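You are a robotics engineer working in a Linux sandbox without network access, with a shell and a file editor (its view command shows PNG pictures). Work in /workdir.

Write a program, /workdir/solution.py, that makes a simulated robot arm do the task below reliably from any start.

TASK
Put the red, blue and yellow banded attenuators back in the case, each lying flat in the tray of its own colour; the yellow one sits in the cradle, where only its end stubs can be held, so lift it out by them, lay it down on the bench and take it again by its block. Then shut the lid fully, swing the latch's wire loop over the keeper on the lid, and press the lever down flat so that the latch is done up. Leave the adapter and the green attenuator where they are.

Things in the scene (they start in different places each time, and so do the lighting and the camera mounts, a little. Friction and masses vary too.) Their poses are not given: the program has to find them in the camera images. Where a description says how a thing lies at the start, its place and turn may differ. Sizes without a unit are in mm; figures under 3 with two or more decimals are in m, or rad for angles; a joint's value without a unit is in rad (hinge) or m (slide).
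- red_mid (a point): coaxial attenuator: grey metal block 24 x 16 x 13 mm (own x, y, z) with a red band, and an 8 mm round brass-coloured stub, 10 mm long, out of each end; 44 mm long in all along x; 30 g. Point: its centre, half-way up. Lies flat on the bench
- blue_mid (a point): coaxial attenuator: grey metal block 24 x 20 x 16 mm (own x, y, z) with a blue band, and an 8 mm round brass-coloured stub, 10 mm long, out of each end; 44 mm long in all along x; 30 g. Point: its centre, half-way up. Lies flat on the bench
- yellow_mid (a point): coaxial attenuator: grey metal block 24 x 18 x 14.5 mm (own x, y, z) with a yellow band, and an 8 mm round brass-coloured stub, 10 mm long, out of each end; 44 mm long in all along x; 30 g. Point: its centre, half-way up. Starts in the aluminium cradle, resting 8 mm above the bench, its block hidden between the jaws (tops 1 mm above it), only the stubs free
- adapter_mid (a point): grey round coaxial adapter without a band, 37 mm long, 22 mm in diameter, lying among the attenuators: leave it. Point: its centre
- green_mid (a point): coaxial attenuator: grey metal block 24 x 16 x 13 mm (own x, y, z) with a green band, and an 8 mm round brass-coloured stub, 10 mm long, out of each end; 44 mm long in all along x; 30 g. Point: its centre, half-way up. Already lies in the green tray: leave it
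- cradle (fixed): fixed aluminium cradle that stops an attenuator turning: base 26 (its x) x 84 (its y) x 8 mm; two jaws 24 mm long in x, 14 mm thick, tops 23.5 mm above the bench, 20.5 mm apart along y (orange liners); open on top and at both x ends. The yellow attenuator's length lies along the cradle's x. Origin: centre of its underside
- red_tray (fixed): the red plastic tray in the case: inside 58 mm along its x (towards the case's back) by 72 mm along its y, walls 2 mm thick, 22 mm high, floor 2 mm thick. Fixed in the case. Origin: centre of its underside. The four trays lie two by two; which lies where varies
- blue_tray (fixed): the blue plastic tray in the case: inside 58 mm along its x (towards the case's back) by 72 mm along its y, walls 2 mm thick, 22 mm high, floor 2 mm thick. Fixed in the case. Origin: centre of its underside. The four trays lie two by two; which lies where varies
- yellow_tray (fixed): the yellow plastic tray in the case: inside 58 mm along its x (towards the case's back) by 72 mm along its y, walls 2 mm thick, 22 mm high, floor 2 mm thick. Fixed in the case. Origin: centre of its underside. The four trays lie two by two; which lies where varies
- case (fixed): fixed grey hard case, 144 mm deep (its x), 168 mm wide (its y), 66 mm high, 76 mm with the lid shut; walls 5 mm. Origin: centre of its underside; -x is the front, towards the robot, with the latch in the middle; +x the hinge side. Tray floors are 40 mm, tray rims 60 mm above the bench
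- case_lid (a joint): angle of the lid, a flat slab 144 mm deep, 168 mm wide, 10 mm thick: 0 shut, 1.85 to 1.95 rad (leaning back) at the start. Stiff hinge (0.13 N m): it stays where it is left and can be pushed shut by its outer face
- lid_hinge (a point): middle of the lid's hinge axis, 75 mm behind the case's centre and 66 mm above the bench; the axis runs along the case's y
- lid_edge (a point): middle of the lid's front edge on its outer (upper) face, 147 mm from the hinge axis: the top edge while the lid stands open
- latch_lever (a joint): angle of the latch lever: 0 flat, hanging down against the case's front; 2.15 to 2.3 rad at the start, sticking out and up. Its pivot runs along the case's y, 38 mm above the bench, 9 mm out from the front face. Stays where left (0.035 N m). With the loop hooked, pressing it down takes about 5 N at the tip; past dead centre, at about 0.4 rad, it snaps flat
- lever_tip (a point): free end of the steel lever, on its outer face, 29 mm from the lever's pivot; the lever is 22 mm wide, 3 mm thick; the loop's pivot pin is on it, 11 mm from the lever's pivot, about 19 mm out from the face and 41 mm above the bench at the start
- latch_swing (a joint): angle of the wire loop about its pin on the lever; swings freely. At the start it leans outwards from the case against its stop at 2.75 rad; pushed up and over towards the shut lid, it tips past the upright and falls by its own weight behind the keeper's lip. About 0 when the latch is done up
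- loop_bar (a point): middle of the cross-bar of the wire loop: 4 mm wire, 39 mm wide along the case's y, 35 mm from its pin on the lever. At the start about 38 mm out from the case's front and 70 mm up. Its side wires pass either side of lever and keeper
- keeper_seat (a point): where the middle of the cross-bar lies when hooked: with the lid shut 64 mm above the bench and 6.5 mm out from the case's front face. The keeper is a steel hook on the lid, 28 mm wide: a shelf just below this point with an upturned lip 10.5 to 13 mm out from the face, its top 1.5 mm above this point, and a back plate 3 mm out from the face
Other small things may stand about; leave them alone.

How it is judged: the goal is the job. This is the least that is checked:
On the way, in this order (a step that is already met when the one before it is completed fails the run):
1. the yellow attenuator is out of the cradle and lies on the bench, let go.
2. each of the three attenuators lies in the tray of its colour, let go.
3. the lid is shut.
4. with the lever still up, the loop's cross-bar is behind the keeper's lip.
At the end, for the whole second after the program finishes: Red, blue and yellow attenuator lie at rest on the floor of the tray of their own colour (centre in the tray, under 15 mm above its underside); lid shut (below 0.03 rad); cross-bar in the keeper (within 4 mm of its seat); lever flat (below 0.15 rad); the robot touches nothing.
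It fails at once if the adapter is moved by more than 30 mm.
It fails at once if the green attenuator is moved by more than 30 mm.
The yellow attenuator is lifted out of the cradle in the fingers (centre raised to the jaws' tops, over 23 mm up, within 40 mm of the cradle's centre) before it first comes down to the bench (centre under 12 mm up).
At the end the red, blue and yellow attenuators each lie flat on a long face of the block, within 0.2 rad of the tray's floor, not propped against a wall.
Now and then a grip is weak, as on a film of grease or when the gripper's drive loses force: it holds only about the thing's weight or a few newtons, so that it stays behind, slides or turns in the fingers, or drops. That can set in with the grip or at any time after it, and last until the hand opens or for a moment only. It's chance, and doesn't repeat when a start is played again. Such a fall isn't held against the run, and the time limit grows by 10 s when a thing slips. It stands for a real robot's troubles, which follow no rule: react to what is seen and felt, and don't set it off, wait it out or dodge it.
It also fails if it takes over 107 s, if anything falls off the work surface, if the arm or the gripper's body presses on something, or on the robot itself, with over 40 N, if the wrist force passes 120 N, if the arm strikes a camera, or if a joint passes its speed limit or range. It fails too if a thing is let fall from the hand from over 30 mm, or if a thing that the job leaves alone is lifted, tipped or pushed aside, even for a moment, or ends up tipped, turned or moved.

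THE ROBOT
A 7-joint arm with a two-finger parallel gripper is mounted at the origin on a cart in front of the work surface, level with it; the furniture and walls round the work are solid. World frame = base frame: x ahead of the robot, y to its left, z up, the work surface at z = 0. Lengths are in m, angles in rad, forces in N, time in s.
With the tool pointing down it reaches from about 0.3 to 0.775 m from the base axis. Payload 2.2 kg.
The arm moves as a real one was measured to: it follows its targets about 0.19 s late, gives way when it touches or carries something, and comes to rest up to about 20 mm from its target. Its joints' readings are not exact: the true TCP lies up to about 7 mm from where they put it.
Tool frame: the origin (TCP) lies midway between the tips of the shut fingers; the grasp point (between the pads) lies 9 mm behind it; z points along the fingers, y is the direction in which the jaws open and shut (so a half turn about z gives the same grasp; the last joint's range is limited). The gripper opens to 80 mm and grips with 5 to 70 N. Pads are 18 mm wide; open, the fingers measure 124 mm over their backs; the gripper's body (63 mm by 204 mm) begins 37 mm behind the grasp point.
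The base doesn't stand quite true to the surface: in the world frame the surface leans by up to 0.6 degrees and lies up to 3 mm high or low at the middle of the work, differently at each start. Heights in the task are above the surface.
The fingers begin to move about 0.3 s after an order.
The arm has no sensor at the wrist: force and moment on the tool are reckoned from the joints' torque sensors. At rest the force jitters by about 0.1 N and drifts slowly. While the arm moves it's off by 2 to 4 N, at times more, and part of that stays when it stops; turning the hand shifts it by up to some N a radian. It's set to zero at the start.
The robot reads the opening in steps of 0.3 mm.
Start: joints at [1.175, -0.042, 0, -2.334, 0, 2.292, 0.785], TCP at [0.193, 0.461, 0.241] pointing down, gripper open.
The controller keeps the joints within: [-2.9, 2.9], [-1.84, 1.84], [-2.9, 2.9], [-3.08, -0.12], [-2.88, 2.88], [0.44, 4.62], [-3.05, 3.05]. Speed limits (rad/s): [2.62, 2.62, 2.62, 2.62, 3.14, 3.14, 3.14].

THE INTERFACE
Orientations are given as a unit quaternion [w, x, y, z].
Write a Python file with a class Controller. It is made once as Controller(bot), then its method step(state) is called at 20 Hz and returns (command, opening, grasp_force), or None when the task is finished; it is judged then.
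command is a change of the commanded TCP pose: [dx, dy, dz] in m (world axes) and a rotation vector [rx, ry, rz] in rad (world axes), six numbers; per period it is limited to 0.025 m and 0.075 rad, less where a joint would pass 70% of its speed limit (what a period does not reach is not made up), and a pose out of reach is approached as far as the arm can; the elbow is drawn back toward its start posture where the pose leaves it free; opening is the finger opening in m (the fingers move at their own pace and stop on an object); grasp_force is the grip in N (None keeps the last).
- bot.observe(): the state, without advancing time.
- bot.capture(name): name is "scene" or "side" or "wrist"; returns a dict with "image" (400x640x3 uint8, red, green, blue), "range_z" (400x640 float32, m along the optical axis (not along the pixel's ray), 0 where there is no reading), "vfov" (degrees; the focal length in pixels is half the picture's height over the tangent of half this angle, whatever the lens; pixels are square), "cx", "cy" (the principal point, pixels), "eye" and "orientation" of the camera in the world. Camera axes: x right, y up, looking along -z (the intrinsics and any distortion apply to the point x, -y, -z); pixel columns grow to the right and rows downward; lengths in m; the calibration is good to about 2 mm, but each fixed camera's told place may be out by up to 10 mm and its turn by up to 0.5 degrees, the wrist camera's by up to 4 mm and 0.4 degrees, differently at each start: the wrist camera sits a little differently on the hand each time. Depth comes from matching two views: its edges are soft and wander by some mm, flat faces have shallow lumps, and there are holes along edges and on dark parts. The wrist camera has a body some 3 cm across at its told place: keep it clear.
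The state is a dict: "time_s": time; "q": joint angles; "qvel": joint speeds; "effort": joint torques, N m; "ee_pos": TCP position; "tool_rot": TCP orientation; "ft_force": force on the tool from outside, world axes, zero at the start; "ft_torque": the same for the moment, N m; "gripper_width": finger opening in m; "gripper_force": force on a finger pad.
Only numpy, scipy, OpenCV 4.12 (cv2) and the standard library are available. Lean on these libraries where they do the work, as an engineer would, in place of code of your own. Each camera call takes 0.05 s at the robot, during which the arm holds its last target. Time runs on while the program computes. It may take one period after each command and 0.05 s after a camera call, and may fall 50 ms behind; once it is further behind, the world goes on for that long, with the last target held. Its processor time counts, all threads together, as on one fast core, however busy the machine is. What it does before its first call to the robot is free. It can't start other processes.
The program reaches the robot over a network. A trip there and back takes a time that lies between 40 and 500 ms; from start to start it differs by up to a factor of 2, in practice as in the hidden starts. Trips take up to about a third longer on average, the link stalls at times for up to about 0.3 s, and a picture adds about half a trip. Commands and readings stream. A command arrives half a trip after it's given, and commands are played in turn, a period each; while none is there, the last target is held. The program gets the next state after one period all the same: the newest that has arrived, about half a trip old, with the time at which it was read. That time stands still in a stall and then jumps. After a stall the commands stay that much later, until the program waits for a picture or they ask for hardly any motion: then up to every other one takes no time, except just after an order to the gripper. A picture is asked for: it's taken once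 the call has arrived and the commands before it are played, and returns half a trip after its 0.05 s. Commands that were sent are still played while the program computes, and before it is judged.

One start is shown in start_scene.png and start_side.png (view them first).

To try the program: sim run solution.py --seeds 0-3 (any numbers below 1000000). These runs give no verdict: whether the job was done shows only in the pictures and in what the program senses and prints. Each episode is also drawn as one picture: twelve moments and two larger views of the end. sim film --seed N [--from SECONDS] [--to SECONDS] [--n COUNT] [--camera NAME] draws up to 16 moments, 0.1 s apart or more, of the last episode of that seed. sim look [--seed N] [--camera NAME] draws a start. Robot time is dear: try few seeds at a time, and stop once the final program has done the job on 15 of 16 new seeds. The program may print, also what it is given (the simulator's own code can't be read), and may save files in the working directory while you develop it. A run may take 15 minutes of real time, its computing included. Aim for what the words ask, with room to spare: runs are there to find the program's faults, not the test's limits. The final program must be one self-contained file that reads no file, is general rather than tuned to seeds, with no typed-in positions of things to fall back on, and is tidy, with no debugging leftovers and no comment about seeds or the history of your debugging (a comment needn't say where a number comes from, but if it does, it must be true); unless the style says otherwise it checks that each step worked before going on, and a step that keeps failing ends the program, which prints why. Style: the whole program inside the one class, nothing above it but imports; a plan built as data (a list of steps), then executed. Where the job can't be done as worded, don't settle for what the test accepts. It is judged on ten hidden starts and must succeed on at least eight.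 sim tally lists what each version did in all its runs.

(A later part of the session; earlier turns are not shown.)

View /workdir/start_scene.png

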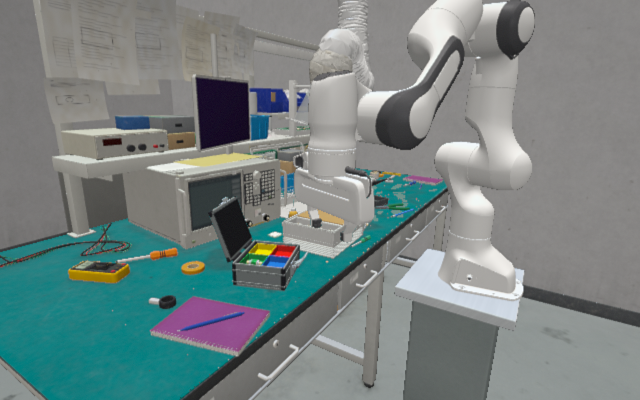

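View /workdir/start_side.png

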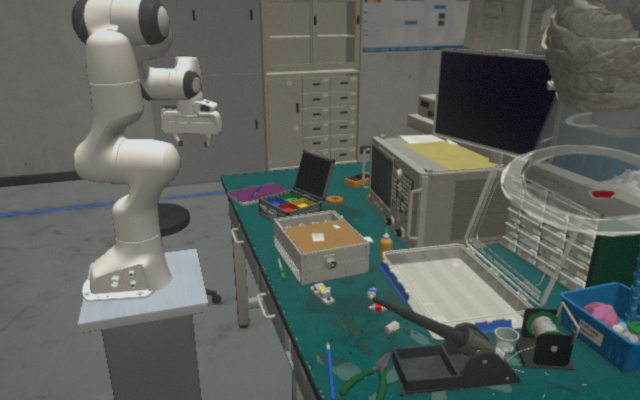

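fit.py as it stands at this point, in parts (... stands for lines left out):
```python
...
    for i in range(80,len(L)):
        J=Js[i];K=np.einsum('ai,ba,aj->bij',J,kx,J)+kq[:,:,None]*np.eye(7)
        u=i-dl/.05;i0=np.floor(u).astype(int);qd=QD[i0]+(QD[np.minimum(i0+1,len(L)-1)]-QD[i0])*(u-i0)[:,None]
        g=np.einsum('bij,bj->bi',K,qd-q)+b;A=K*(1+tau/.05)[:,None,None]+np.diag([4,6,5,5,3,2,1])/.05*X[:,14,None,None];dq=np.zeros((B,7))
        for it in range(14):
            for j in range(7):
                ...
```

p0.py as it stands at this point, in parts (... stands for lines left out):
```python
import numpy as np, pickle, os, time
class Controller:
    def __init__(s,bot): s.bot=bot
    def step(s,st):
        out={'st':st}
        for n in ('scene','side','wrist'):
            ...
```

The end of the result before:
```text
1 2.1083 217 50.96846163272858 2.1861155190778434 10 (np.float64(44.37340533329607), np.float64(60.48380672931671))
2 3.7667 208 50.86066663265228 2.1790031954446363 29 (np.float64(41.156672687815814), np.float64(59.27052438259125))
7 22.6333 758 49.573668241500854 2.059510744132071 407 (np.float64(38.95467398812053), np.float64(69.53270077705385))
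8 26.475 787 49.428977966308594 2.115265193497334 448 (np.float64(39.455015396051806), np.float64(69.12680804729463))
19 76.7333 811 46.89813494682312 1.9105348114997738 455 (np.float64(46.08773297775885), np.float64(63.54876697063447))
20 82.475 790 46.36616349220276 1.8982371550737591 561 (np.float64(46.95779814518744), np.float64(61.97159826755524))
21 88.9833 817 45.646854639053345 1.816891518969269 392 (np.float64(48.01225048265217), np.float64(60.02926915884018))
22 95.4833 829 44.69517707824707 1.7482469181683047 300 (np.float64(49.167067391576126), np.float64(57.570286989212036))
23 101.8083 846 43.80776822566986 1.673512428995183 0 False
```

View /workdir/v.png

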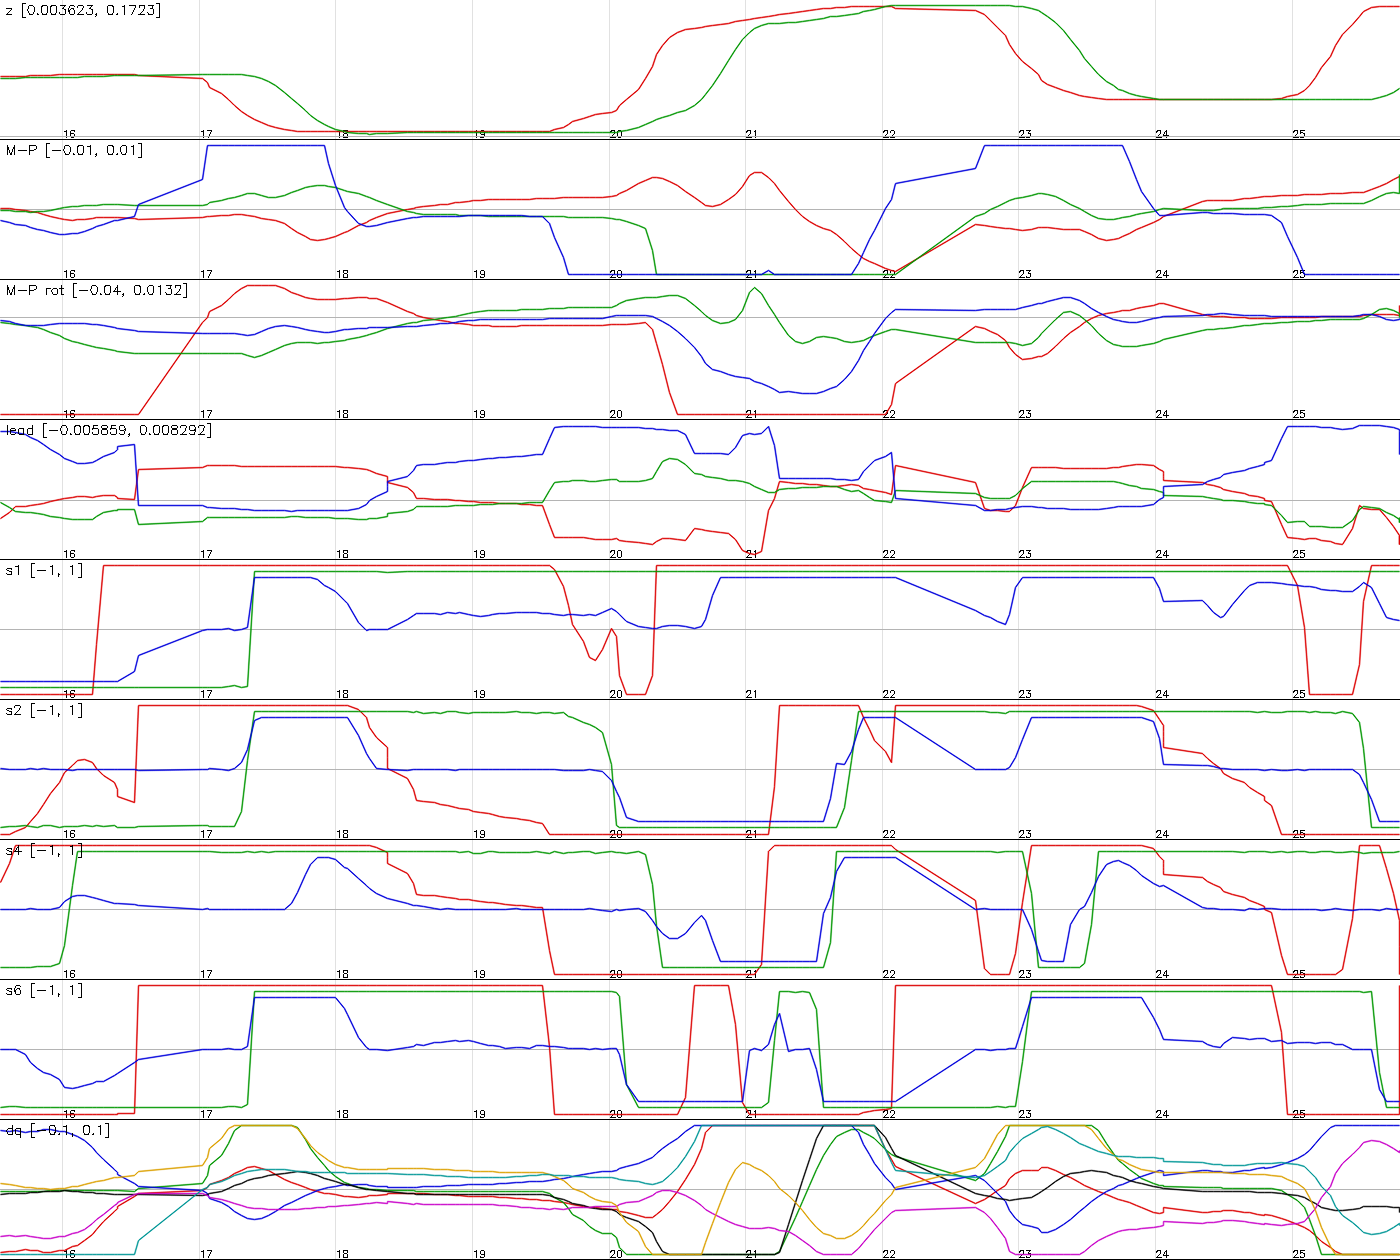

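```bash
cd /workdir; cat > fit3.py <<'E'
from u import *
import solution
from scipy.optimize import least_squares
def prep(sts,cmds,tmax):
    t=np.array([s['time_s'] for s in sts]);off=t-np.arange(len(t))*.05
    env=np.maximum.accumulate(off);cut=np.r_[0,np.flatnonzero(np.diff(env)>.15)+1,len(t)]
    tc=np.concatenate([np.arange(a,b)*.05+np.median(off[a:b]) for a,b in zip(cut,cut[1:])])
    q=sts[0]['q'].copy();QD=[]
    for p,r in cmds:
        for it in range(3):
            pp,Rm,J=fk(q,.2192);Ji=np.linalg.pinv(J);q=q+Ji@np.r_[p-pp,(r*Rot.from_matrix(Rm).inv()).as_rotvec()]
            if it==0:q=q-(np.eye(7)-Ji@J)[:,2]*q[2]*.035
        QD.append(q)
    g=np.arange(0,tmax,.05);_,ix=np.unique(t,return_index=True);Q=np.array([s['q'] for s in sts])
    Qm=np.array([np.interp(g,t[ix],Q[ix,j]) for j in range(7)]).T;QD=np.array([np.interp(g,tc,np.array(QD)[:,j]) for j in range(7)]).T
    from scipy.ndimage import uniform_filter1d
    dn=uniform_filter1d(np.r_[Qm[7:,2],[Qm[-1,2]]*7]-QD[:,2],20)
    for i in range(len(g)):
        p,r,J=fk(QD[i],.2192);q=QD[i].copy();q[2]+=dn[i];k=[0,1,3,4,5,6]
        for it in range(3):
            pp,Rm,J=fk(q,.2192);q[k]+=np.linalg.solve(J[:,k],np.r_[p-pp,Rot.from_matrix(r@Rm.T).as_rotvec()])
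        QD[i]=q
    F=[fk(q,.2192) for q in Qm];P=np.array([f[0] for f in F])
    sp=np.linalg.norm(np.gradient(P,axis=0),axis=1)*20+.1*abs(np.gradient(Qm[:,6]))*20
    return Qm,QD,F,1/(1+sp/.05)
L=pickle.load(open(sorted(glob.glob('d/p2*'))[-1],'rb'))['log'][:820]
D=[prep([l[0] for l in L],[(l[1],Rot.from_quat(l[2])) for l in L],40)]
L=pickle.load(open('d/first.pkl','rb'))['log']
class B:
    def observe(s): return L[0][0]
C=solution.Controller(B());cm=[]
for st,pose,me,trim,o in L:
    C.trim=trim;next(C._track(pose,True));cm.append(C.sent)
D.append(prep([l[0] for l in L],cm,88))
def sim(X):
  B=len(X);kx=np.c_[np.full((B,3),400),np.repeat(X[:,:1],3,1)];kq=X[:,1:2]*np.array([40,30,50,25,35,25,10]);f=X[:,2:9];b=np.zeros((B,7));b[:,[1,3,5]]=X[:,9:12];dl=X[:,12];tau=X[:,13];res=[]
  for Qm,QD,F,W in D:
    q=np.tile(Qm[20],(B,1))
    for i in range(20,len(Qm)):
        _,Rm,J=F[i];K=(J.T*kx[:,None,:])@J+kq[:,:,None]*np.eye(7)
        u=i-dl/.05;i0=np.floor(u).astype(int);qd=QD[i0]+(QD[i0+1]-QD[i0])*(u-i0)[:,None]
        wr=np.c_[np.zeros((B,2)),-X[:,21],np.cross(X[:,22:25]@Rm.T,[0,0,-1])]
        g=np.einsum('bij,bj->bi',K,qd-q)+b+wr@J;A=K*(1+tau/.05)[:,None,None]+np.eye(7)*X[:,14:21,None]/.05;dq=np.zeros((B,7))
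        for it in range(8):
            for j in range(7):
                r=g[:,j]-(A[:,j]*dq).sum(1)+A[:,j,j]*dq[:,j];dq[:,j]=(r-np.minimum(np.maximum(r,-f[:,j]),f[:,j]))/A[:,j,j]
        q=q+dq;res.append((q-Qm[i])@J.T*[1,1,1,.15,.15,.1]*W[i])
  return np.array(res).transpose(1,0,2).reshape(B,-1)*1000
x0=np.array([14,1.08,.5,1,.5,.9,.8,.9,.5,.5,-.1,.1,.3,.03,4,6,5,5,3,2,1,.5,.1,0,0])
h=np.array([.3,.02]+[.02]*10+[.003,.003]+[.15]*7+[.05,.01,.01,.02])
def jac(x):
    r=sim(np.vstack([x,x+np.diag(h)]));return ((r[1:]-r[0])/h[:,None]).T
s=least_squares(lambda x:sim(x[None])[0],x0,jac,loss='soft_l1',f_scale=.7,x_scale=h,max_nfev=25,bounds=([1,.2]+[0]*7+[-3]*3+[.1,0]+[0]*7+[-5,-1,-1,-1],[60,4]+[4]*7+[3]*3+[.5,.3]+[30]*7+[5,1,1,1]))
print(s.x);r=s.fun.reshape(-1,6);print(np.median(abs(r),0),r.std(0));t=np.arange(len(r))*.05
plot([('res',t,r[:,:3].clip(-5,5)),('r',t,r[:,3:].clip(-5,5))],'v.png',W=1600)
E
time python3 fit3.py
```

View /workdir/v.png

```text
[10.5545  1.0346  0.3221  0.9174  0.4115  0.9181  0.7547  0.9057  0.4317  0.9225 -0.2857 -0.2215  0.4699  0.      3.4187  5.7442  5.3824  3.8795  0.8939
  0.      0.0653  0.8645 -0.47   -0.1067  0.5602]
[0.4263 0.6126 0.5161 0.1796 0.2448 0.2073] [0.9985 1.4797 1.9732 0.4124 0.4729 0.4037]

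real	0m44.041s
user	0m50.519s
sys	0m0.202s
```

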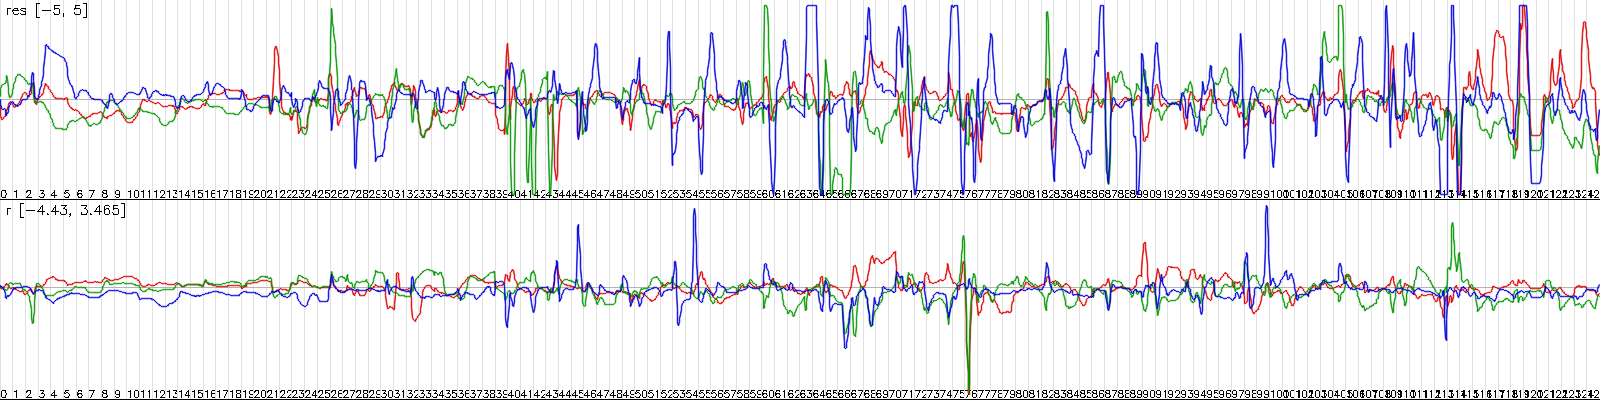

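```bash
cd /workdir; cat > ed.py <<'E'
import re
s=open('solution.py').read()
def rep(a,b):
    global s
    assert s.count(a)==1,(s.count(a),a); s=s.replace(a,b)
def fn(name,body):
    global s
    m=re.search(r'    def %s\(.*?(?=\n    (def |@static|# ----)|\Z)'%name,s,re.S); s=s[:m.start()]+body.strip('\n')+'\n'+s[m.end():]
def save(): open('solution.py','w').write(s)
E
cat > e1.py <<'E'
from ed import *
rep('''[400, 400, 400, 14, 14, 14]''','[400, 400, 400, 10.5, 10.5, 10.5]')
rep('[43, 33, 54, 27, 38, 27, 11]','[41, 31, 52, 26, 36, 26, 10]')
rep('[0.25, 0.9, 0.2, 0.82, 0.7, 0.82, 0.43]','[0.29, 0.8, 0.33, 0.82, 0.68, 0.84, 0.39]')
rep('[0, 1.0, 0, -0.33, 0, 0.25, 0])\n','[0, 0.92, 0, -0.29, 0, -0.22, 0])\n    HAND_WEIGHT, HAND_MOMENT = 0.86, (-0.47, -0.11, 0.56)\n')
rep('''    FRONT, HINGE, HALF_WIDTH = -0.072, 0.075, 0.084
''','''    FRONT, BACK, HINGE, HALF_WIDTH = -0.069, 0.075, 0.078, 0.084

    # Latch, seen from the side: the lever's pivot as (out from the front face, up), and
    # points on the lever as (along it, out of its outer face).
    PIVOT = np.array([0.009, 0.038])
    LEVER_TIP, LEVER_FACE, LEVER_PIN = (0.028, 0.0075), (0.021, 0.005), (0.0103, -0.0038)
    LOOP_LENGTH = 0.035
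''')
rep("and the case's dimensions.\n","and the case's dimensions. The\n    # case's frame has its origin on the bench, under the point where the four trays meet.\n")
rep("self.mount = self.bench","self.lost_at = None\n        self.front = self.FRONT\n        self.latch = None\n        self.mount = self.bench")
rep("[self.pose] * 13, maxlen=13","[self.pose] * 15, maxlen=15")
rep("[:-4]","[:-5]")
rep("-tool.T @ view.axes[:, 2])","tool.T @ view.axes)")
rep("eye, axis = self.mount","eye, axes = self.mount")
rep("eye + distance * axis","eye - distance * axes[:, 2]")
rep('''            yield from self._wait(0.15)
''','''            yield from self._wait(0.2)
''')
rep("(-self.FRONT, self.CASE_RIM)","(self.BACK, self.CASE_RIM)")
rep("self.FRONT, -self.FRONT, 21","self.FRONT, self.BACK, 21")
fn('_stow','''
    def _stow(self, colour):
        if self.held_width is None:
            yield from self._search(colour)
            if self._is_stowed(self.items[colour]):
                return
            grasp = yield from self._approach(colour)
            if not grasp.square:
                yield from self._shift(colour, grasp)
                grasp = yield from self._approach(colour)
                if not grasp.square:
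                    raise self.Setback("there is no room to take it by its block")
            yield from self._pick(colour, grasp)
        yield from self._travel(self._above(self._tray_pose(colour, 0, self.TIP_GAP), 0.16))
        view = yield from self._steady_look()
        self._refine_case(view)
        yield from self._put_down(self._tray_pose(colour, *self._in_hand(view, colour)), 0.16)
        view = yield from self._steady_look()
        self._refine_case(view)
        self.items[colour] = self._find_item(view, colour)
        if self.items[colour] is None or not self._is_stowed(self.items[colour]):
            raise self.Setback("it does not lie flat in its tray")
''')
fn('_shut_lid','''
    def _shut_lid(self):
        """Pushes the lid's outer face round the hinge with the shut fingers."""
        self.opening = 0.0
        radius, thickness, lean = 0.122, self.LID_TOP - self.CASE_RIM, 0.2
        arc = [self._case_pose(self.HINGE - radius * np.cos(a) + thickness * np.sin(a) + self.PAD_FRONT, 0,
                               self.CASE_RIM + radius * np.sin(a) + thickness * np.cos(a), lean)
               for a in np.linspace(np.pi / 2, -0.05, 10)]
        behind = self._case_pose(0.166, 0, 0.185, lean)
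        yield from self._travel(self._above(behind, 0.24))
        yield from self._move([behind], 0.2)
        yield from self._move(arc, [0.18] * 9 + [0.05], touching=True)
        yield from self._wait(0.25, touching=True)
        x, y, z = (yield from self._inspect_front()).T
        edge = (x > self.FRONT + 0.008) & (x < self.FRONT + 0.03) & (abs(y) < 0.07)
        if edge.sum() < 100 or abs(np.median(z[edge]) - self.LID_TOP) > 0.0025:
            raise self.Setback("the lid is not down")
''')
fn('_hook_loop','''
    def _hook_loop(self):
        """Pushes the cross-bar past the upright, passing over the lever's tip."""
        if self.latch is None:
            yield from self._inspect_front()
        latch, self.latch = self.latch, None
        self.opening = 0.0
        bar_to_tcp = np.array([self.PAD_FRONT + 0.002, -0.006])
        path = [latch.pin + self.LOOP_LENGTH * np.array([np.sin(a), np.cos(a)]) + bar_to_tcp
                for a in np.linspace(max(latch.loop, 0), -0.25, 8)]
        start = path[0] + [0.009, 0]
        yield from self._move([self._latch_pose(start[0], 0.10), self._latch_pose(*start)], [0.3, 0.1])
        yield from self._settle(0.002)
        yield from self._move([self._latch_pose(*point) for point in path], 0.04)
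        yield from self._wait(0.3)
        yield from self._move([self._latch_pose(*path[-1] + [0.012, 0.004])], 0.1)
        yield from self._inspect_front()
        if self.latch.bar_out > 0.0095:
            raise self.Setback("the loop has not fallen behind the keeper's lip")
''')
fn('_press_lever','''
    def _press_lever(self):
        """Follows the lever round its pivot, leaning the hand away from the case."""
        if self.latch is None:
            yield from self._inspect_front()
        if self.latch.bar_out > 0.0105:
            if self.latch.lever < 1.5:
                raise self.Setback("the loop is off the keeper and the lever too low to hook it")
            yield from self._hook_loop()
        latch, self.latch = self.latch, None
        self.opening = 0.0
        paths = [[self._lever_pose(angle, turn) for angle in np.linspace(latch.lever, -0.2, 13)]
                 for turn in (0, 0.15, -0.15, 0.3, -0.3)]
        path = max(paths, key=lambda p: min(self._clearance(p[-1], 0, self.fixtures), 0.012))
        back = np.r_[self._rotation(path[0]).apply([0, 0, -1]), 0, 0, 0]
        yield from self._move([self._above(path[0] + 0.04 * back, 0.1), path[0] + 0.04 * back,
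                               path[0] + 0.007 * back], [0.3, 0.3, 0.1])
        yield from self._settle(0.002)
        yield from self._move(path, 0.04, touching=True)
        yield from self._wait(0.3, touching=True)
        yield from self._move([np.r_[self._latch_pose(0.06, 0.04)[:3], path[-1][3:]]], 0.15, touching=True)
        yield from self._inspect_front()
        if self.latch.lever > 0.12:
            raise self.Setback("the lever still sticks out")
        if self.latch.bar_out > 0.0105:
            raise self.Setback("the loop is not on the keeper")
''')
fn('_back_off','''
    def _back_off(self):
        """Lets go of anything that is not properly held, and rises."""
        if self.held_width is None and self.state["gripper_force"] > 0.1 and self.state["gripper_width"] > 0.003:
            yield from self._set_fingers(min(self.state["gripper_width"] + 0.009, 0.08))
        self.trim[:] = 0
        yield from self._move([np.r_[self.pose[:2], max(self.pose[2], 0.1), self.pose[3:]]], guarded=False)
''')
rep('''        if self.items[colour] is None:
            yield from self._search(colour)
''','''        yield from self._search(colour)
''')
rep('''        yield from self._wait(0.25)
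        self.items[colour] = self._find_item(self._look(), colour)
        if self.items[colour] is None:
''','''        self.items[colour] = self._find_item((yield from self._steady_look()), colour)
        self.lost_at = grasp.pose[:3]
        if self.items[colour] is None:
''')
fn('_search','''
    def _search(self, colour):
        """If an attenuator is lost, looks where it was last known to be, then all over the bench."""
        if self.items[colour] is not None:
            return
        last, drop = self.lost_at[:2], self.lost_at[2]
        aims = sorted(self.SWEEP, key=lambda aim: np.linalg.norm(aim - last))
        for aim, distance in [(last, min(0.25 + drop, 0.42))] + [(aim, 0.45) for aim in aims]:
            yaw = np.arctan2(aim[1], aim[0]) + np.pi / 4 - np.clip(self._wrist_angle(aim, self.pose[3]), -2.6, 2.6)
            viewpoint = self._viewpoint([*aim, 0], yaw, distance)
            yield from self._travel(self._above(viewpoint, viewpoint[2]))
            self.items[colour] = self._find_item((yield from self._steady_look()), colour)
            if self.items[colour] is not None:
                return
        raise self.Setback("it is nowhere in sight")
''')
rep('''        styles = by_stubs if self._in_cradle(item) else square + by_stubs + askew
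''','''        styles, ample = (by_stubs, 0.002) if self._in_cradle(item) else (square + by_stubs + askew, 0.006)
''')
rep("grasp.room > 0.006","grasp.room > ample")
rep("item = self.items[colour] = self._find_item(self._look(), colour)","item = self.items[colour] = self._find_item((yield from self._steady_look()), colour)")
rep('''[0.15, 0.4])
        yield from self._wait(0.2)
''','''[0.15, 0.4])
''')
rep("colour, overhang=0.0)","colour, overhang, drop)")
rep("self.TRAY_FLOOR + self.TIP_GAP + 0.015","self.TRAY_FLOOR + drop + 0.0005 + 0.015")
fn('_latch_pose','''
    def _latch_pose(self, out, z, lean=0.0):
        return self._case_pose(self.front - out, 0, z, lean)

    def _on_lever(self, point, angle):
        s, c = np.sin(angle), np.cos(angle)
        return self.PIVOT + np.array([[s, c], [-c, s]]) @ point
''')
fn('_lever_pose','''
    def _lever_pose(self, angle, turn):
        """The pose that holds the lever at an angle: the fingertips' end bears on the
        lever's tip while it is up, their edge on its outer face once it hangs down."""
        lean = np.interp(angle, [0.6, 2.0], [0.6, 0.3])
        edge_to_tcp = self.PAD_FRONT * np.array([np.cos(lean), -np.sin(lean)])
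        share = np.interp(angle, [0.5, 0.9], [1, 0])
        point = (share * (self._on_lever(self.LEVER_FACE, angle) + edge_to_tcp)
                 + (1 - share) * self._on_lever(self.LEVER_TIP, angle))
        return self._latch_pose(*point, lean) + [0, 0, 0, turn, 0, 0]
''')
fn('_inspect_latch','''
    def _inspect_front(self):
        """Rises over the latch, measures it, and returns the points seen, in the case's frame."""
        rise = self.pose + [0, 0, max(0.025, 0.1 - self.pose[2]), 0, 0, 0]
        yield from self._move([rise, self._latch_pose(0.01, 0.125)], guarded=False)
        view = yield from self._steady_look()
        points = self._to_case(view.points[view.solid])
        x, y, z = points.T
        face = (abs(x - self.FRONT) < 0.007) & (abs(abs(y) - 0.045) < 0.02) & (abs(z - 0.045) < 0.018)
        if face.sum() < 100:
            raise self.Setback("the case's front is not in sight")
        self.front = np.median(x[face])
        self.latch = self._measure_latch(np.c_[self.front - x, z], abs(y))
        return points
''')
fn('_loop_is_in','''
    def _measure_latch(self, profile, aside):
        """The lever's angle, from its outer face, and the loop's outward lean, from its side wires."""
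        proud = (profile[:, 0] > 0.0045) & (profile[:, 1] > 0.006)
        out, up = (profile[proud & (aside < 0.007) & (profile[:, 0] > 0.009)] - self.PIVOT).T
        reach = np.hypot(out, up)
        face = (reach > 0.011) & (reach < 0.02)
        if face.sum() < 20:
            raise self.Setback("the lever is not in sight")
        lever = np.median(np.arctan2(out, -up)[face] - np.arcsin(self.LEVER_FACE[1] / reach[face]))
        pin = self._on_lever(self.LEVER_PIN, lever)
        out, up = (profile[proud & (abs(aside - 0.018) < 0.003)] - pin).T
        wire = abs(np.hypot(out, up) - 0.026) < 0.011
        if wire.sum() < 8:
            raise self.Setback("the loop is not in sight")
        loop = np.median(np.arctan2(out, up)[wire])
        return SimpleNamespace(lever=lever, pin=pin, loop=loop, bar_out=pin[0] + self.LOOP_LENGTH * np.sin(loop))
''')
rep('''        if self.lid_open:
            profile +=''','''        profile +=''')
rep("        self.lid_open = True\n","")
rep('''    def _cloud(self, view):''','''    def _steady_look(self):
        """A picture taken once the arm has caught up with its pose."""
        yield from self._wait(0.2)
        for _ in range(12):
            if np.all(abs(self._measured() - self.pose) < [0.015] * 3 + [0.07] * 3):
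                break
            yield from self._wait(self.PERIOD)
        return self._look()

    def _cloud(self, view):''')
rep('''        masks = {colour: self._colour_mask(view, colour) for colour in self.HUES}
''','''        beyond_hand = cv2.dilate(view.fingers.view(np.uint8), np.ones((25, 25), np.uint8)) == 0
        masks = {colour: self._colour_mask(view, colour) & beyond_hand for colour in self.HUES}
''')
fn('_overhang','''
    def _in_hand(self, view, colour):
        """How far the held attenuator sits towards the camera, and its underside below the TCP."""
        eye, axes = self.mount
        x, y, z = (eye + (view.points[view.fingers] - view.eye) @ view.axes @ axes.T).T
        strip = (abs(y) < 0.003) & (x > 0)
        if strip.sum() < 50:
            return 0.0, self.TIP_GAP
        overhang = np.percentile(x[strip], 93) - self.LENGTH / 2
        top = strip & (abs(x - overhang - 0.007) < 0.003)
        drop = np.median(z[top]) + self.BLOCKS[colour][1] if top.any() else self.TIP_GAP
        return np.clip(overhang, -0.012, 0.012), np.clip(drop, 0.001, 0.015)
''')
fn('_descend','''
    def _descend(self, pose):
        stages = [np.r_[pose[:2], min(self.pose[2], pose[2] + gap), pose[3:]] for gap in (0.03, 0.005)]
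        yield from self._move(stages + [pose], [0.28, 0.1, 0.03])
''')
rep('''            if guarded and self.held_width and self.state["gripper_width"] < self.held_width / 2:
                self.held_width = None
                raise self.Setback("it slipped out of the fingers")
''','''            if guarded and self.held_width:
                self.lost_at = self.state["ee_pos"]
                if self.state["gripper_width"] < self.held_width / 2:
                    self.held_width = None
                    raise self.Setback("it slipped out of the fingers")
''')
rep("def _settle(self):","def _settle(self, tolerance=0.0015):")
rep("< 0.0012:","< tolerance:")
save()
E
python3 e1.py; sed -i 's/lost_at/last_place/g' solution.py
python3 - <<'E'
s=open('/workdir/dbg.txt').read()
s=s.replace("    def step(s,st)","""    def _in_hand(s,*a):
        r=Base._in_hand(s,*a); s.note('in hand',np.array(r)); return r
    def _measure_latch(s,*a):
        r=Base._measure_latch(s,*a); s.note('latch front %.4f lever %.2f loop %.2f bar %.4f'%(s.front,r.lever,r.loop,r.bar_out)); return r
    def step(s,st)""")
open('/workdir/dbg.txt','w').write(s)
E
sh go.sh 1-3; for i in 1 3 2; do python3 n.py $i; done
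```

```text
seed 1: ran (96.02 s, 0.59 s of it while the program computed)
  peaks (forces smoothed over 0.04 s; joint_speed as a share of its limit): {'wrist_N': 13.73, 'joint_speed': 0.76}
  printed:
      9.8 s  could not lay the yellow attenuator on the bench: it slipped out of the fingers
     94.2 s  done: press the lever
seed 2: ran (83.25 s, 0.37 s of it while the program computed)
  peaks (forces smoothed over 0.04 s; joint_speed as a share of its limit): {'wrist_N': 12.03, 'joint_speed': 0.71}
  printed:
     81.3 s  done: press the lever
seed 3: ran (85.33 s, 0.28 s of it while the program computed)
  peaks (forces smoothed over 0.04 s; joint_speed as a share of its limit): {'wrist_N': 11.27, 'joint_speed': 0.69}
  printed:
     10.3 s  could not lay the yellow attenuator on the bench: it slipped out of the fingers
     82.0 s  could not press the lever: the loop is not on the keeper
     82.7 s  could not press the lever: the loop is off the keeper and the lever too low to hook it
     83.1 s  could not press the lever: the loop is off the keeper and the lever too low to hook it
     83.4 s  could not press the lever: the loop is off the keeper and the lever too low to hook it
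     83.8 s  giving up after 4 tries to press the lever: the loop is off the keeper and the lever too low to hook it
seed 1 drawn, picture: /workdir/pics/film_14_1.png
seed 2 drawn, picture: /workdir/pics/film_14_2.png
seed 3 drawn, picture: /workdir/pics/film_14_3.png
3 run
  0.0 #0 done: calibrate the wrist camera
  5.0 #3 case True [0.4841 0.3158 0.0034 0.5491]
  5.0 #3 item red (array([ 0.5074, -0.4503,  0.0193]), 3.115, 'tilt 0.00 h 0.0130', False, array([-0.349 , -0.7036, -0.0242]))
  5.0 #3 item blue (array([ 0.5456, -0.285 ,  0.02  ]), 2.832, 'tilt 0.01 h 0.0146', False, array([-0.2922, -0.5825, -0.0234]))
  5.0 #3 item yellow (array([ 0.4229, -0.3226,  0.0287]), 2.904, 'tilt 0.11 h 0.0228', True, array([-0.3545, -0.4747, -0.0147]))
  5.0 #3 done: survey the bench
  5.0 #3 grasp [ 0.4229 -0.3226  0.0167  1.3331  0.      0.    ] 0.062 False room 0.0041
  6.8 #4 item yellow (array([ 0.4228, -0.3202,  0.0264]), 2.981, 'tilt 0.02 h 0.0205', True, array([-0.3533, -0.4725, -0.017 ]))
  6.8 #4 grasp [ 0.4228 -0.3202  0.0144  1.41    0.      0.    ] 0.062 False room 0.0040
  8.3 #4 settled 0.37 [-0.0013  0.0003 -0.0008 -0.0031 -0.0038  0.0037] [ 0.0017 -0.002   0.0014  0.0015  0.0069 -0.0031]
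  9.8 #4 could not lay the yellow attenuator on the bench: it slipped out of the fingers
 11.0 #5 item yellow (array([ 0.4283, -0.3224,  0.0269]), 2.994, 'tilt 0.02 h 0.0209', True, array([-0.3498, -0.4773, -0.0165]))
 11.0 #5 grasp [ 0.4283 -0.3224  0.0149  1.423   0.      0.    ] 0.062 False room 0.0041
 12.0 #6 item yellow (array([ 0.4289, -0.3213,  0.0265]), 2.994, 'tilt 0.02 h 0.0206', True, array([-0.3486, -0.4766, -0.0169]))
 12.0 #6 grasp [ 0.4289 -0.3213  0.0145  1.4234  0.      0.    ] 0.062 False room 0.0040
 13.8 #6 settled 0.50 [-0.0012  0.0002 -0.0004  0.0002  0.0004  0.0014] [ 0.0018 -0.0003  0.0016  0.0019  0.0071 -0.0038]
 17.2 #6 settled 0.25 [-0.0009  0.0006 -0.0007  0.0056  0.0032  0.0037] [ 0.003  -0.0019  0.0006 -0.0047  0.0046 -0.0031]
 18.8 #7 item yellow (array([ 0.4789, -0.3812,  0.0184]), 2.734, 'tilt 0.03 h 0.0124', False, array([-0.3372, -0.5538, -0.025 ]))
 18.8 #7 done: lay the yellow attenuator on the bench
 18.8 #7 grasp [ 0.4789 -0.3812  0.0064  1.1635  0.      0.    ] 0.062 False room 0.0053
 19.7 #8 item yellow (array([ 0.479 , -0.3815,  0.0186]), 2.745, 'tilt 0.02 h 0.0125', False, array([-0.3373, -0.5541, -0.0248]))
 19.7 #8 grasp [ 0.479  -0.3815  0.0066  2.7447  0.      0.    ] 0.036 True room 0.0161
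 23.0 #8 settled 0.46 [ 0.0002 -0.0001 -0.0015 -0.0001 -0.0018 -0.0051] [ 0.0025 -0.0034  0.0014  0.0027  0.013   0.0064]
 26.6 #9 case True [0.4818 0.3157 0.0018 0.5669]
 26.6 #9 in hand [-0.0021  0.0011]
 28.2 #9 settled 0.19 [-0.0011  0.0005  0.0014  0.0002 -0.0057 -0.0063] [ 0.0034  0.0013  0.0002 -0.0001  0.0098  0.0027]
 29.9 #10 case True [0.4821 0.3157 0.0021 0.5641]
 29.9 #10 item yellow (array([0.4765, 0.2649, 0.0577]), -2.573, 'tilt 0.05 h 0.0546', False, array([-0.0009, -0.002 ,  0.0156]))
 29.9 #10 done: stow the yellow attenuator
 29.9 #10 grasp [ 0.5074 -0.4503  0.013  -0.5267 -0.6     0.    ] 0.044 False room 0.0131
 33.8 #11 item red (array([ 0.5099, -0.447 ,  0.0177]), 3.125, 'tilt 0.03 h 0.0114', False, array([-0.3533, -0.6974, -0.0245]))
 33.8 #11 grasp [ 0.5099 -0.447   0.01   -2.6577 -0.4     0.    ] 0.044 False room 0.0077
 38.1 #11 settled 1.00 [ 0.0015 -0.0015 -0.0025  0.0428  0.0031  0.0048] [ 0.0041 -0.0033  0.0029 -0.0577  0.0267 -0.0089]
 42.2 #11 settled 1.00 [-0.0033 -0.0026  0.0011  0.0041 -0.0138  0.0064] [ 0.004  -0.0019  0.0031 -0.0996  0.0365 -0.0171]
 44.1 #12 item red (array([ 0.4792, -0.3834,  0.0182]), 3.135, 'tilt 0.04 h 0.0122', False, array([-0.3452, -0.6273, -0.0239]))
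 44.1 #12 grasp [ 0.4792 -0.3834  0.0077 -0.0066  0.      0.    ] 0.034 True room 0.0095
 47.0 #13 item red (array([ 0.478 , -0.3815,  0.0167]), 3.131, 'tilt 0.05 h 0.0106', False, array([-0.3452, -0.625 , -0.0255]))
 47.0 #13 grasp [ 0.478  -0.3815  0.0062 -0.0102  0.      0.    ] 0.034 True room 0.0115
 48.7 #13 settled 0.38 [ 0.0003  0.0003 -0.0014  0.0109  0.0002  0.0116] [ 0.0028 -0.0027  0.0021 -0.0738  0.0164 -0.0497]
 53.5 #14 case True [0.4806 0.3164 0.0027 0.5643]
 53.5 #14 in hand [-0.0024  0.0011]
 55.0 #14 settled 0.19 [-0.0014 -0.0005  0.      0.0362 -0.007   0.0023] [ 0.0044  0.0015  0.001  -0.0585  0.0145 -0.043 ]
 56.6 #15 case True [0.4807 0.3164 0.0031 0.5643]
 56.6 #15 item red (array([0.4347, 0.3309, 0.0564]), -2.566, 'tilt 0.01 h 0.0535', False, array([-0.0001, -0.0011,  0.0133]))
 56.6 #15 done: stow the red attenuator
 56.6 #15 grasp [ 0.5456 -0.285   0.0065  2.8317  0.      0.    ] 0.028999999999999998 True room 0.0041
 59.3 #16 item blue (array([ 0.5464, -0.2816,  0.0196]), 2.809, 'tilt 0.01 h 0.0142', False, array([-0.2953, -0.5784, -0.0235]))
 59.3 #16 grasp [ 0.5464 -0.2816  0.0089  2.3094  0.4     0.    ] 0.039 False room 0.0053
 62.1 #16 settled 0.75 [ 0.0001 -0.0015 -0.0011  0.0382  0.0015  0.0328] [ 0.005  -0.0024  0.0035 -0.0706  0.0161 -0.0751]
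 66.1 #16 settled 0.81 [ 0.001   0.     -0.0015 -0.0067  0.0016 -0.0019] [ 0.0047 -0.0025  0.0048 -0.1086  0.0172 -0.1016]
 67.7 #17 item blue (array([ 0.4766, -0.3774,  0.0203]), 2.691, 'tilt 0.05 h 0.0142', False, array([-0.4055, -0.622 , -0.0228]))
 67.7 #17 grasp [ 0.4766 -0.3774  0.0068  2.6907  0.      0.    ] 0.038 True room 0.0157
 68.9 #18 item blue (array([ 0.4747, -0.381 ,  0.02  ]), 2.666, 'tilt 0.02 h 0.0139', False, array([-0.409 , -0.6241, -0.0231]))
 68.9 #18 grasp [ 0.4747 -0.381   0.0065  2.6656  0.      0.    ] 0.038 True room 0.0130
 71.3 #18 settled 1.01 [ 0.0029 -0.0012 -0.0001  0.0055  0.0025  0.007 ] [ 0.0029 -0.0036  0.0046 -0.0777  0.0169 -0.0391]
 75.3 #19 case True [0.4818 0.317  0.0028 0.5599]
 75.3 #19 in hand [-0.0005  0.0017]
 76.9 #19 settled 0.16 [-0.0015 -0.0014  0.0008  0.0211 -0.0068  0.0005] [ 0.0043  0.0012  0.0021 -0.0688  0.0147 -0.0442]
 78.6 #20 case True [0.4819 0.3169 0.0033 0.5567]
 78.6 #20 item blue (array([0.4872, 0.3625, 0.0594]), -2.58, 'tilt 0.01 h 0.0568', False, array([-0.0024, -0.0021,  0.0161]))
 78.6 #20 done: stow the blue attenuator
 83.6 #21 latch front -0.0694 lever 1.88 loop 0.76 bar 0.0441
 83.6 #21 done: shut the lid
 85.9 #21 settled 1.00 [-0.0003  0.0016 -0.002   0.0048 -0.0018 -0.0016] [ 0.004   0.0002  0.003  -0.0772  0.0164 -0.0455]
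 88.8 #22 latch front -0.0694 lever 1.74 loop -0.39 bar 0.0065
 88.8 #22 done: hook the loop
 90.4 #22 settled 0.40 [-0.0003 -0.0016  0.0006  0.0329 -0.0319  0.0497] [ 0.0021 -0.0015  0.0013 -0.0772  0.0188 -0.0482]
 94.2 #23 latch front -0.0694 lever -0.07 loop 0.15 bar 0.0098
 94.2 #23 done: press the lever
[-0.0039 -0.0017  0.0004] [-0.0031 -0.0046  0.0058] 8784
  0.0 #0 done: calibrate the wrist camera
  5.1 #3 case True [0.4277 0.3049 0.0012 0.4073]
  5.1 #3 item red (array([ 0.5402, -0.2819,  0.0147]), 0.802, 'tilt 0.04 h 0.0119', False, array([-0.1601, -0.6213, -0.0264]))
  5.1 #3 item blue (array([ 0.5132, -0.4077,  0.0185]), 2.629, 'tilt 0.02 h 0.0160', False, array([-0.1728, -0.7261, -0.0227]))
  5.1 #3 item yellow (array([ 0.3601, -0.3166,  0.0239]), 3.016, 'tilt 0.04 h 0.0236', True, array([-0.3393, -0.5059, -0.0173]))
  5.1 #3 done: survey the bench
  5.1 #3 grasp [ 0.3601 -0.3166  0.0119  1.4457  0.      0.    ] 0.062 False room 0.0042
  7.1 #4 item yellow (array([ 0.3595, -0.3156,  0.0213]), 3.043, 'tilt 0.01 h 0.0210', True, array([-0.3394, -0.5047, -0.0199]))
  7.1 #4 grasp [ 0.3595 -0.3156  0.0093  1.4721  0.      0.    ] 0.062 False room 0.0041
  8.8 #4 settled 0.35 [-0.0013  0.0001 -0.0013  0.0052 -0.0005  0.0074] [ 0.002  -0.0026  0.0012  0.0007  0.0053 -0.0043]
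 10.3 #4 could not lay the yellow attenuator on the bench: it slipped out of the fingers
 11.5 #5 item yellow (array([ 0.3583, -0.3167,  0.0215]), 3.036, 'tilt 0.02 h 0.0212', True, array([-0.341 , -0.5052, -0.0197]))
 11.5 #5 grasp [ 0.3583 -0.3167  0.0095  1.4651  0.      0.    ] 0.062 False room 0.0041
 12.6 #6 item yellow (array([ 0.359 , -0.3157,  0.0212]), 3.056, 'tilt 0.02 h 0.0209', True, array([-0.3399, -0.5046, -0.02  ]))
 12.6 #6 grasp [ 0.359  -0.3157  0.0092  1.4853  0.      0.    ] 0.062 False room 0.0041
 14.3 #6 settled 0.42 [-0.0014  0.0005 -0.0012  0.0014  0.0011  0.0043] [ 0.0013 -0.002   0.001  -0.0003  0.0065 -0.0049]
 17.7 #6 settled 0.51 [-0.0013 -0.     -0.0008  0.0039  0.0006  0.0015] [ 0.0021 -0.0021 -0.0003 -0.0076  0.0076 -0.0018]
 19.5 #7 item yellow (array([ 0.4216, -0.3564,  0.0141]), 2.707, 'tilt 0.01 h 0.0129', False, array([-0.2986, -0.5668, -0.0271]))
 19.5 #7 done: lay the yellow attenuator on the bench
 19.5 #7 grasp [ 0.4216 -0.3564  0.0021  2.7074  0.      0.    ] 0.036 True room 0.0200
 21.7 #8 item yellow (array([ 0.4211, -0.3574,  0.0137]), 2.679, 'tilt 0.04 h 0.0125', False, array([-0.2994, -0.5675, -0.0275]))
 21.7 #8 grasp [ 0.4211 -0.3574  0.0017  2.6787  0.      0.    ] 0.036 True room 0.0200
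 23.5 #8 settled 0.53 [ 0.0008 -0.0002 -0.0015  0.0057  0.0001 -0.0037] [ 0.003  -0.0027  0.0015 -0.0019  0.0137  0.003 ]
 27.3 #9 case True [ 0.426   0.3034 -0.0005  0.4172]
 27.3 #9 in hand [0.0013 0.001 ]
 29.0 #9 settled 0.30 [-0.0002  0.001   0.0011  0.0017 -0.0073 -0.0057] [ 0.0042  0.0017  0.0006 -0.0002  0.0105  0.0023]
 30.8 #10 case True [ 0.4262  0.3036 -0.0003  0.4165]
 30.8 #10 item yellow (array([0.4744, 0.2809, 0.0561]), -2.73, 'tilt 0.04 h 0.0548', False, array([ 0.0039, -0.0022,  0.0165]))
 30.8 #10 done: stow the yellow attenuator
 30.8 #10 grasp [ 0.5402 -0.2819  0.0063  2.3728  0.3     0.    ] 0.062 False room 0.0017
 33.4 #11 item red (array([ 0.5403, -0.2759,  0.0146]), 0.807, 'tilt 0.07 h 0.0118', False, array([-0.1612, -0.6142, -0.025 ]))
 33.4 #11 grasp [ 0.5403 -0.2759  0.0062  2.3775  0.3     0.    ] 0.062 False room 0.0055
 35.2 #11 settled 0.49 [-0.0007  0.0004 -0.0013 -0.0051 -0.0014 -0.0013] [ 0.0026 -0.002   0.0018 -0.0012  0.0128 -0.0058]
 39.1 #11 settled 0.57 [-0.001   0.0002 -0.0004  0.0011  0.0062  0.0019] [ 0.0021 -0.0034  0.0011 -0.0033  0.0047 -0.0052]
 40.9 #12 item red (array([ 0.458 , -0.3087,  0.0133]), 2.818, 'tilt 0.01 h 0.0116', False, array([-0.2497, -0.6108, -0.0264]))
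 40.9 #12 grasp [ 0.458  -0.3087  0.0028  2.818   0.      0.    ] 0.034 True room 0.0200
 43.0 #13 item red (array([ 0.4564, -0.3106,  0.0128]), 2.816, 'tilt 0.04 h 0.0112', False, array([-0.2519, -0.612 , -0.0269]))
 43.0 #13 grasp [ 0.4564 -0.3106  0.0023  2.8155  0.      0.    ] 0.034 True room 0.0200
 44.9 #13 settled 0.57 [ 0.0009  0.0004 -0.0015  0.0005 -0.0002 -0.0042] [ 0.0028 -0.003   0.0015  0.0059  0.0136  0.0056]
 48.8 #14 case True [0.4249 0.3042 0.0006 0.4139]
 48.8 #14 in hand [0.0007 0.001 ]
 50.5 #14 settled 0.19 [-0.0013  0.0004  0.0011  0.0006 -0.0085 -0.0049] [ 0.0039  0.0018  0.0006 -0.0011  0.0101  0.0017]
 52.1 #15 case True [0.425  0.3044 0.0013 0.4138]
 52.1 #15 item red (array([0.442 , 0.3513, 0.0544]), -2.726, 'tilt 0.06 h 0.0535', False, array([ 0.0034, -0.0019,  0.0131]))
 52.1 #15 done: stow the red attenuator
 52.1 #15 grasp [ 0.5132 -0.4077  0.0078  2.6293  0.4     0.    ] 0.038 False room 0.0100
 55.0 #16 item blue (array([ 0.5151, -0.4056,  0.0176]), 2.64, 'tilt 0.04 h 0.0150', False, array([-0.172 , -0.7242, -0.0237]))
 55.0 #16 grasp [ 0.5151 -0.4056  0.0041  2.6397  0.      0.    ] 0.038 True room 0.0068
 57.5 #16 settled 0.46 [ 0.0007 -0.0006 -0.0014  0.0032 -0.0084  0.0105] [ 0.0035 -0.0044  0.0017 -0.0019  0.0142  0.0016]
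 61.6 #17 case True [0.4243 0.3039 0.0003 0.4178]
 61.6 #17 in hand [0.0023 0.001 ]
 63.3 #17 settled 0.25 [-0.0013  0.0004  0.0006  0.001  -0.0069 -0.0057] [ 0.0031  0.0019  0.0008 -0.0012  0.0094 -0.0002]
 65.0 #18 case True [0.424  0.304  0.0013 0.4141]
 65.0 #18 item blue (array([0.3829, 0.3258, 0.0565]), -2.726, 'tilt 0.04 h 0.0565', False, array([ 0.0021, -0.0015,  0.0152]))
 65.0 #18 done: stow the blue attenuator
 70.3 #19 latch front -0.0672 lever 2.14 loop 0.44 bar 0.0347
 70.3 #19 done: shut the lid
 72.2 #19 settled 0.57 [-0.     -0.002  -0.0019 -0.0002 -0.0093 -0.0009] [ 0.002   0.0015 -0.0003 -0.0016  0.0104 -0.0024]
 75.0 #20 latch front -0.0672 lever 2.13 loop -0.39 bar 0.0063
 75.0 #20 done: hook the loop
 77.3 #20 settled 0.99 [ 0.0042 -0.0007  0.0107  0.0032 -0.0187  0.0236] [-0.0017  0.0021 -0.003  -0.006   0.0395 -0.0244]
 82.0 #21 latch front -0.0679 lever -0.08 loop 0.18 bar 0.0106
 82.0 #21 could not press the lever: the loop is not on the keeper
 82.7 #21 could not press the lever: the loop is off the keeper and the lever too low to hook it
 83.1 #21 could not press the lever: the loop is off the keeper and the lever too low to hook it
 83.4 #21 could not press the lever: the loop is off the keeper and the lever too low to hook it
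 83.8 #21 giving up after 4 tries to press the lever: the loop is off the keeper and the lever too low to hook it
[-0.0011 -0.0003  0.0017] [ 0.014  -0.0009 -0.005 ] 8286
  0.0 #0 done: calibrate the wrist camera
  5.3 #3 case True [0.4291 0.3378 0.0032 0.2069]
  5.3 #3 item red (array([ 0.4686, -0.3504,  0.0135]), 2.923, 'tilt 0.07 h 0.0120', False, array([-0.0717, -0.6436, -0.0297]))
  5.3 #3 item blue (array([ 0.4845, -0.2187,  0.0151]), 2.118, 'tilt 0.02 h 0.0132', False, array([-0.0911, -0.594 , -0.0281]))
  5.3 #3 item yellow (array([ 0.3644, -0.342 ,  0.0238]), 2.622, 'tilt 0.06 h 0.0232', True, array([-0.234 , -0.614 , -0.0194]))
  5.3 #3 done: survey the bench
  5.3 #3 grasp [ 0.3644 -0.342   0.0118  1.0514  0.      0.    ] 0.062 False room 0.0040
  7.3 #4 item yellow (array([ 0.3644, -0.3396,  0.0225]), 2.691, 'tilt 0.02 h 0.0219', True, array([-0.2335, -0.6116, -0.0207]))
  7.3 #4 grasp [ 0.3644 -0.3396  0.0105  1.1203  0.      0.    ] 0.062 False room 0.0041
  9.0 #4 settled 0.39 [-0.0014  0.0004 -0.0007  0.0043  0.0013  0.0049] [ 0.0014 -0.0018  0.0015  0.0013  0.0028 -0.0037]
 12.1 #4 settled 0.41 [-0.0015  0.0007  0.0003 -0.0063 -0.005   0.0007] [ 0.0011 -0.0026  0.0007  0.0017  0.0085 -0.0017]
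 13.7 #5 item yellow (array([ 0.4355, -0.2947,  0.0149]), 2.683, 'tilt 0.04 h 0.0136', False, array([-0.1547, -0.5823, -0.0283]))
 13.7 #5 done: lay the yellow attenuator on the bench
 13.7 #5 grasp [ 0.4355 -0.2947  0.0029  2.6826  0.      0.    ] 0.036 True room 0.0123
 15.9 #6 item yellow (array([ 0.4343, -0.2953,  0.0147]), 2.667, 'tilt 0.00 h 0.0134', False, array([-0.156 , -0.5826, -0.0285]))
 15.9 #6 grasp [ 0.4343 -0.2953  0.0027  2.6673  0.      0.    ] 0.036 True room 0.0130
 17.7 #6 settled 0.48 [-0.0011  0.0013 -0.0013  0.0042 -0.004  -0.0054] [ 0.003  -0.0027  0.0005 -0.      0.0143  0.0042]
 21.7 #7 case True [0.4265 0.3387 0.0031 0.2159]
 21.7 #7 in hand [-0.003   0.0026]
 23.7 #7 settled 0.40 [-0.0007  0.0004  0.0007  0.0004 -0.0085 -0.0032] [ 0.0029  0.0011  0.0004 -0.0009  0.0097  0.0016]
 25.5 #8 case True [0.4263 0.3388 0.0035 0.2164]
 25.5 #8 item yellow (array([0.4629, 0.3075, 0.059 ]), -2.934, 'tilt 0.01 h 0.0562', False, array([-0.002 , -0.0004,  0.0155]))
 25.5 #8 done: stow the yellow attenuator
 25.5 #8 grasp [ 0.4686 -0.3504  0.003   2.9229  0.      0.    ] 0.034 True room 0.0200
 28.5 #9 item red (array([ 0.4686, -0.3469,  0.0139]), 2.916, 'tilt 0.02 h 0.0124', False, array([-0.0749, -0.6408, -0.0296]))
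 28.5 #9 grasp [ 0.4686 -0.3469  0.0034  2.9161  0.      0.    ] 0.034 True room 0.0200
 30.6 #9 settled 0.74 [-0.0009  0.0014 -0.0005  0.0003 -0.0063  0.004 ] [ 0.0022 -0.0022  0.0022 -0.0044  0.0155  0.0019]
 34.8 #10 case True [0.4258 0.3379 0.0034 0.21  ]
 34.8 #10 in hand [-0.0039  0.0029]
 36.8 #10 settled 0.42 [-0.0012  0.0006 -0.0001  0.0005 -0.0094 -0.0034] [ 0.0029  0.0013  0.0006 -0.0017  0.0092  0.0001]
 38.6 #11 case True [0.4257 0.338  0.0041 0.2127]
 38.6 #11 item red (array([0.4002, 0.2934, 0.057 ]), -2.931, 'tilt 0.05 h 0.0549', False, array([-0.0033, -0.0003,  0.0129]))
 38.6 #11 done: stow the red attenuator
 38.6 #11 grasp [ 0.4845 -0.2187  0.0058  2.1179 -0.6     0.    ] 0.038 False room 0.0065
 41.1 #12 item blue (array([ 0.4791, -0.2176,  0.0166]), 2.138, 'tilt 0.05 h 0.0147', False, array([-0.0961, -0.5924, -0.0276]))
 41.1 #12 grasp [ 0.4791 -0.2176  0.0059 -1.2535  0.4     0.    ] 0.043 False room 0.0134
 46.5 #12 settled 0.98 [ 0.0024  0.0003 -0.0003 -0.0031  0.0002 -0.0029] [ 0.0015 -0.001   0.0015 -0.0041  0.0196  0.0103]
 50.5 #12 settled 0.75 [-0.0013  0.0004 -0.0001  0.0026 -0.0004 -0.0087] [ 0.0023  0.0001  0.0015  0.0018  0.0055 -0.0011]
 52.4 #13 item blue (array([ 0.4327, -0.2916,  0.0158]), 2.095, 'tilt 0.05 h 0.0145', False, array([-0.157 , -0.6549, -0.0284]))
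 52.4 #13 grasp [ 0.4327 -0.2916  0.0023 -1.0462  0.      0.    ] 0.038 True room 0.0105
 53.8 #14 item blue (array([ 0.4348, -0.2896,  0.0165]), 2.096, 'tilt 0.03 h 0.0151', False, array([-0.1546, -0.6534, -0.0277]))
 53.8 #14 grasp [ 0.4348 -0.2896  0.003  -1.0459  0.      0.    ] 0.038 True room 0.0113
 55.4 #14 settled 0.40 [-0.0014  0.0009 -0.0006  0.007   0.0017 -0.0023] [ 0.0007 -0.0018  0.0014  0.0074  0.0009 -0.0086]
 60.9 #15 case True [0.4256 0.3395 0.0039 0.2125]
 60.9 #15 in hand [-0.0056  0.0044]
 62.8 #15 settled 0.40 [-0.0012  0.0003  0.0007  0.0015 -0.0066 -0.0007] [ 0.003   0.0011  0.0005 -0.0022  0.0109  0.0014]
 64.6 #16 case True [0.4255 0.3395 0.0041 0.212 ]
 64.6 #16 item blue (array([0.4456, 0.3817, 0.0611]), -2.95, 'tilt 0.09 h 0.0584', False, array([-0.0024, -0.001 ,  0.017 ]))
 64.6 #16 done: stow the blue attenuator
 69.8 #17 latch front -0.0676 lever 1.88 loop 0.73 bar 0.0432
 69.8 #17 done: shut the lid
 71.7 #17 settled 0.60 [-0.0018  0.0003 -0.0019  0.0002 -0.0091 -0.002 ] [ 0.0029  0.0004  0.     -0.0027  0.0103 -0.0017]
 74.7 #18 latch front -0.0677 lever 1.68 loop -0.38 bar 0.0068
 74.7 #18 done: hook the loop
 77.0 #18 settled 0.99 [ 0.0057 -0.0011  0.012   0.0035 -0.0414  0.0214] [-0.003   0.0018 -0.0036  0.0004  0.0406 -0.014 ]
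 81.3 #19 latch front -0.0690 lever -0.06 loop 0.16 bar 0.0102
 81.3 #19 done: press the lever
[-0.0008 -0.0032 -0.0016] [ 0.0083  0.002  -0.0017] 9114
```

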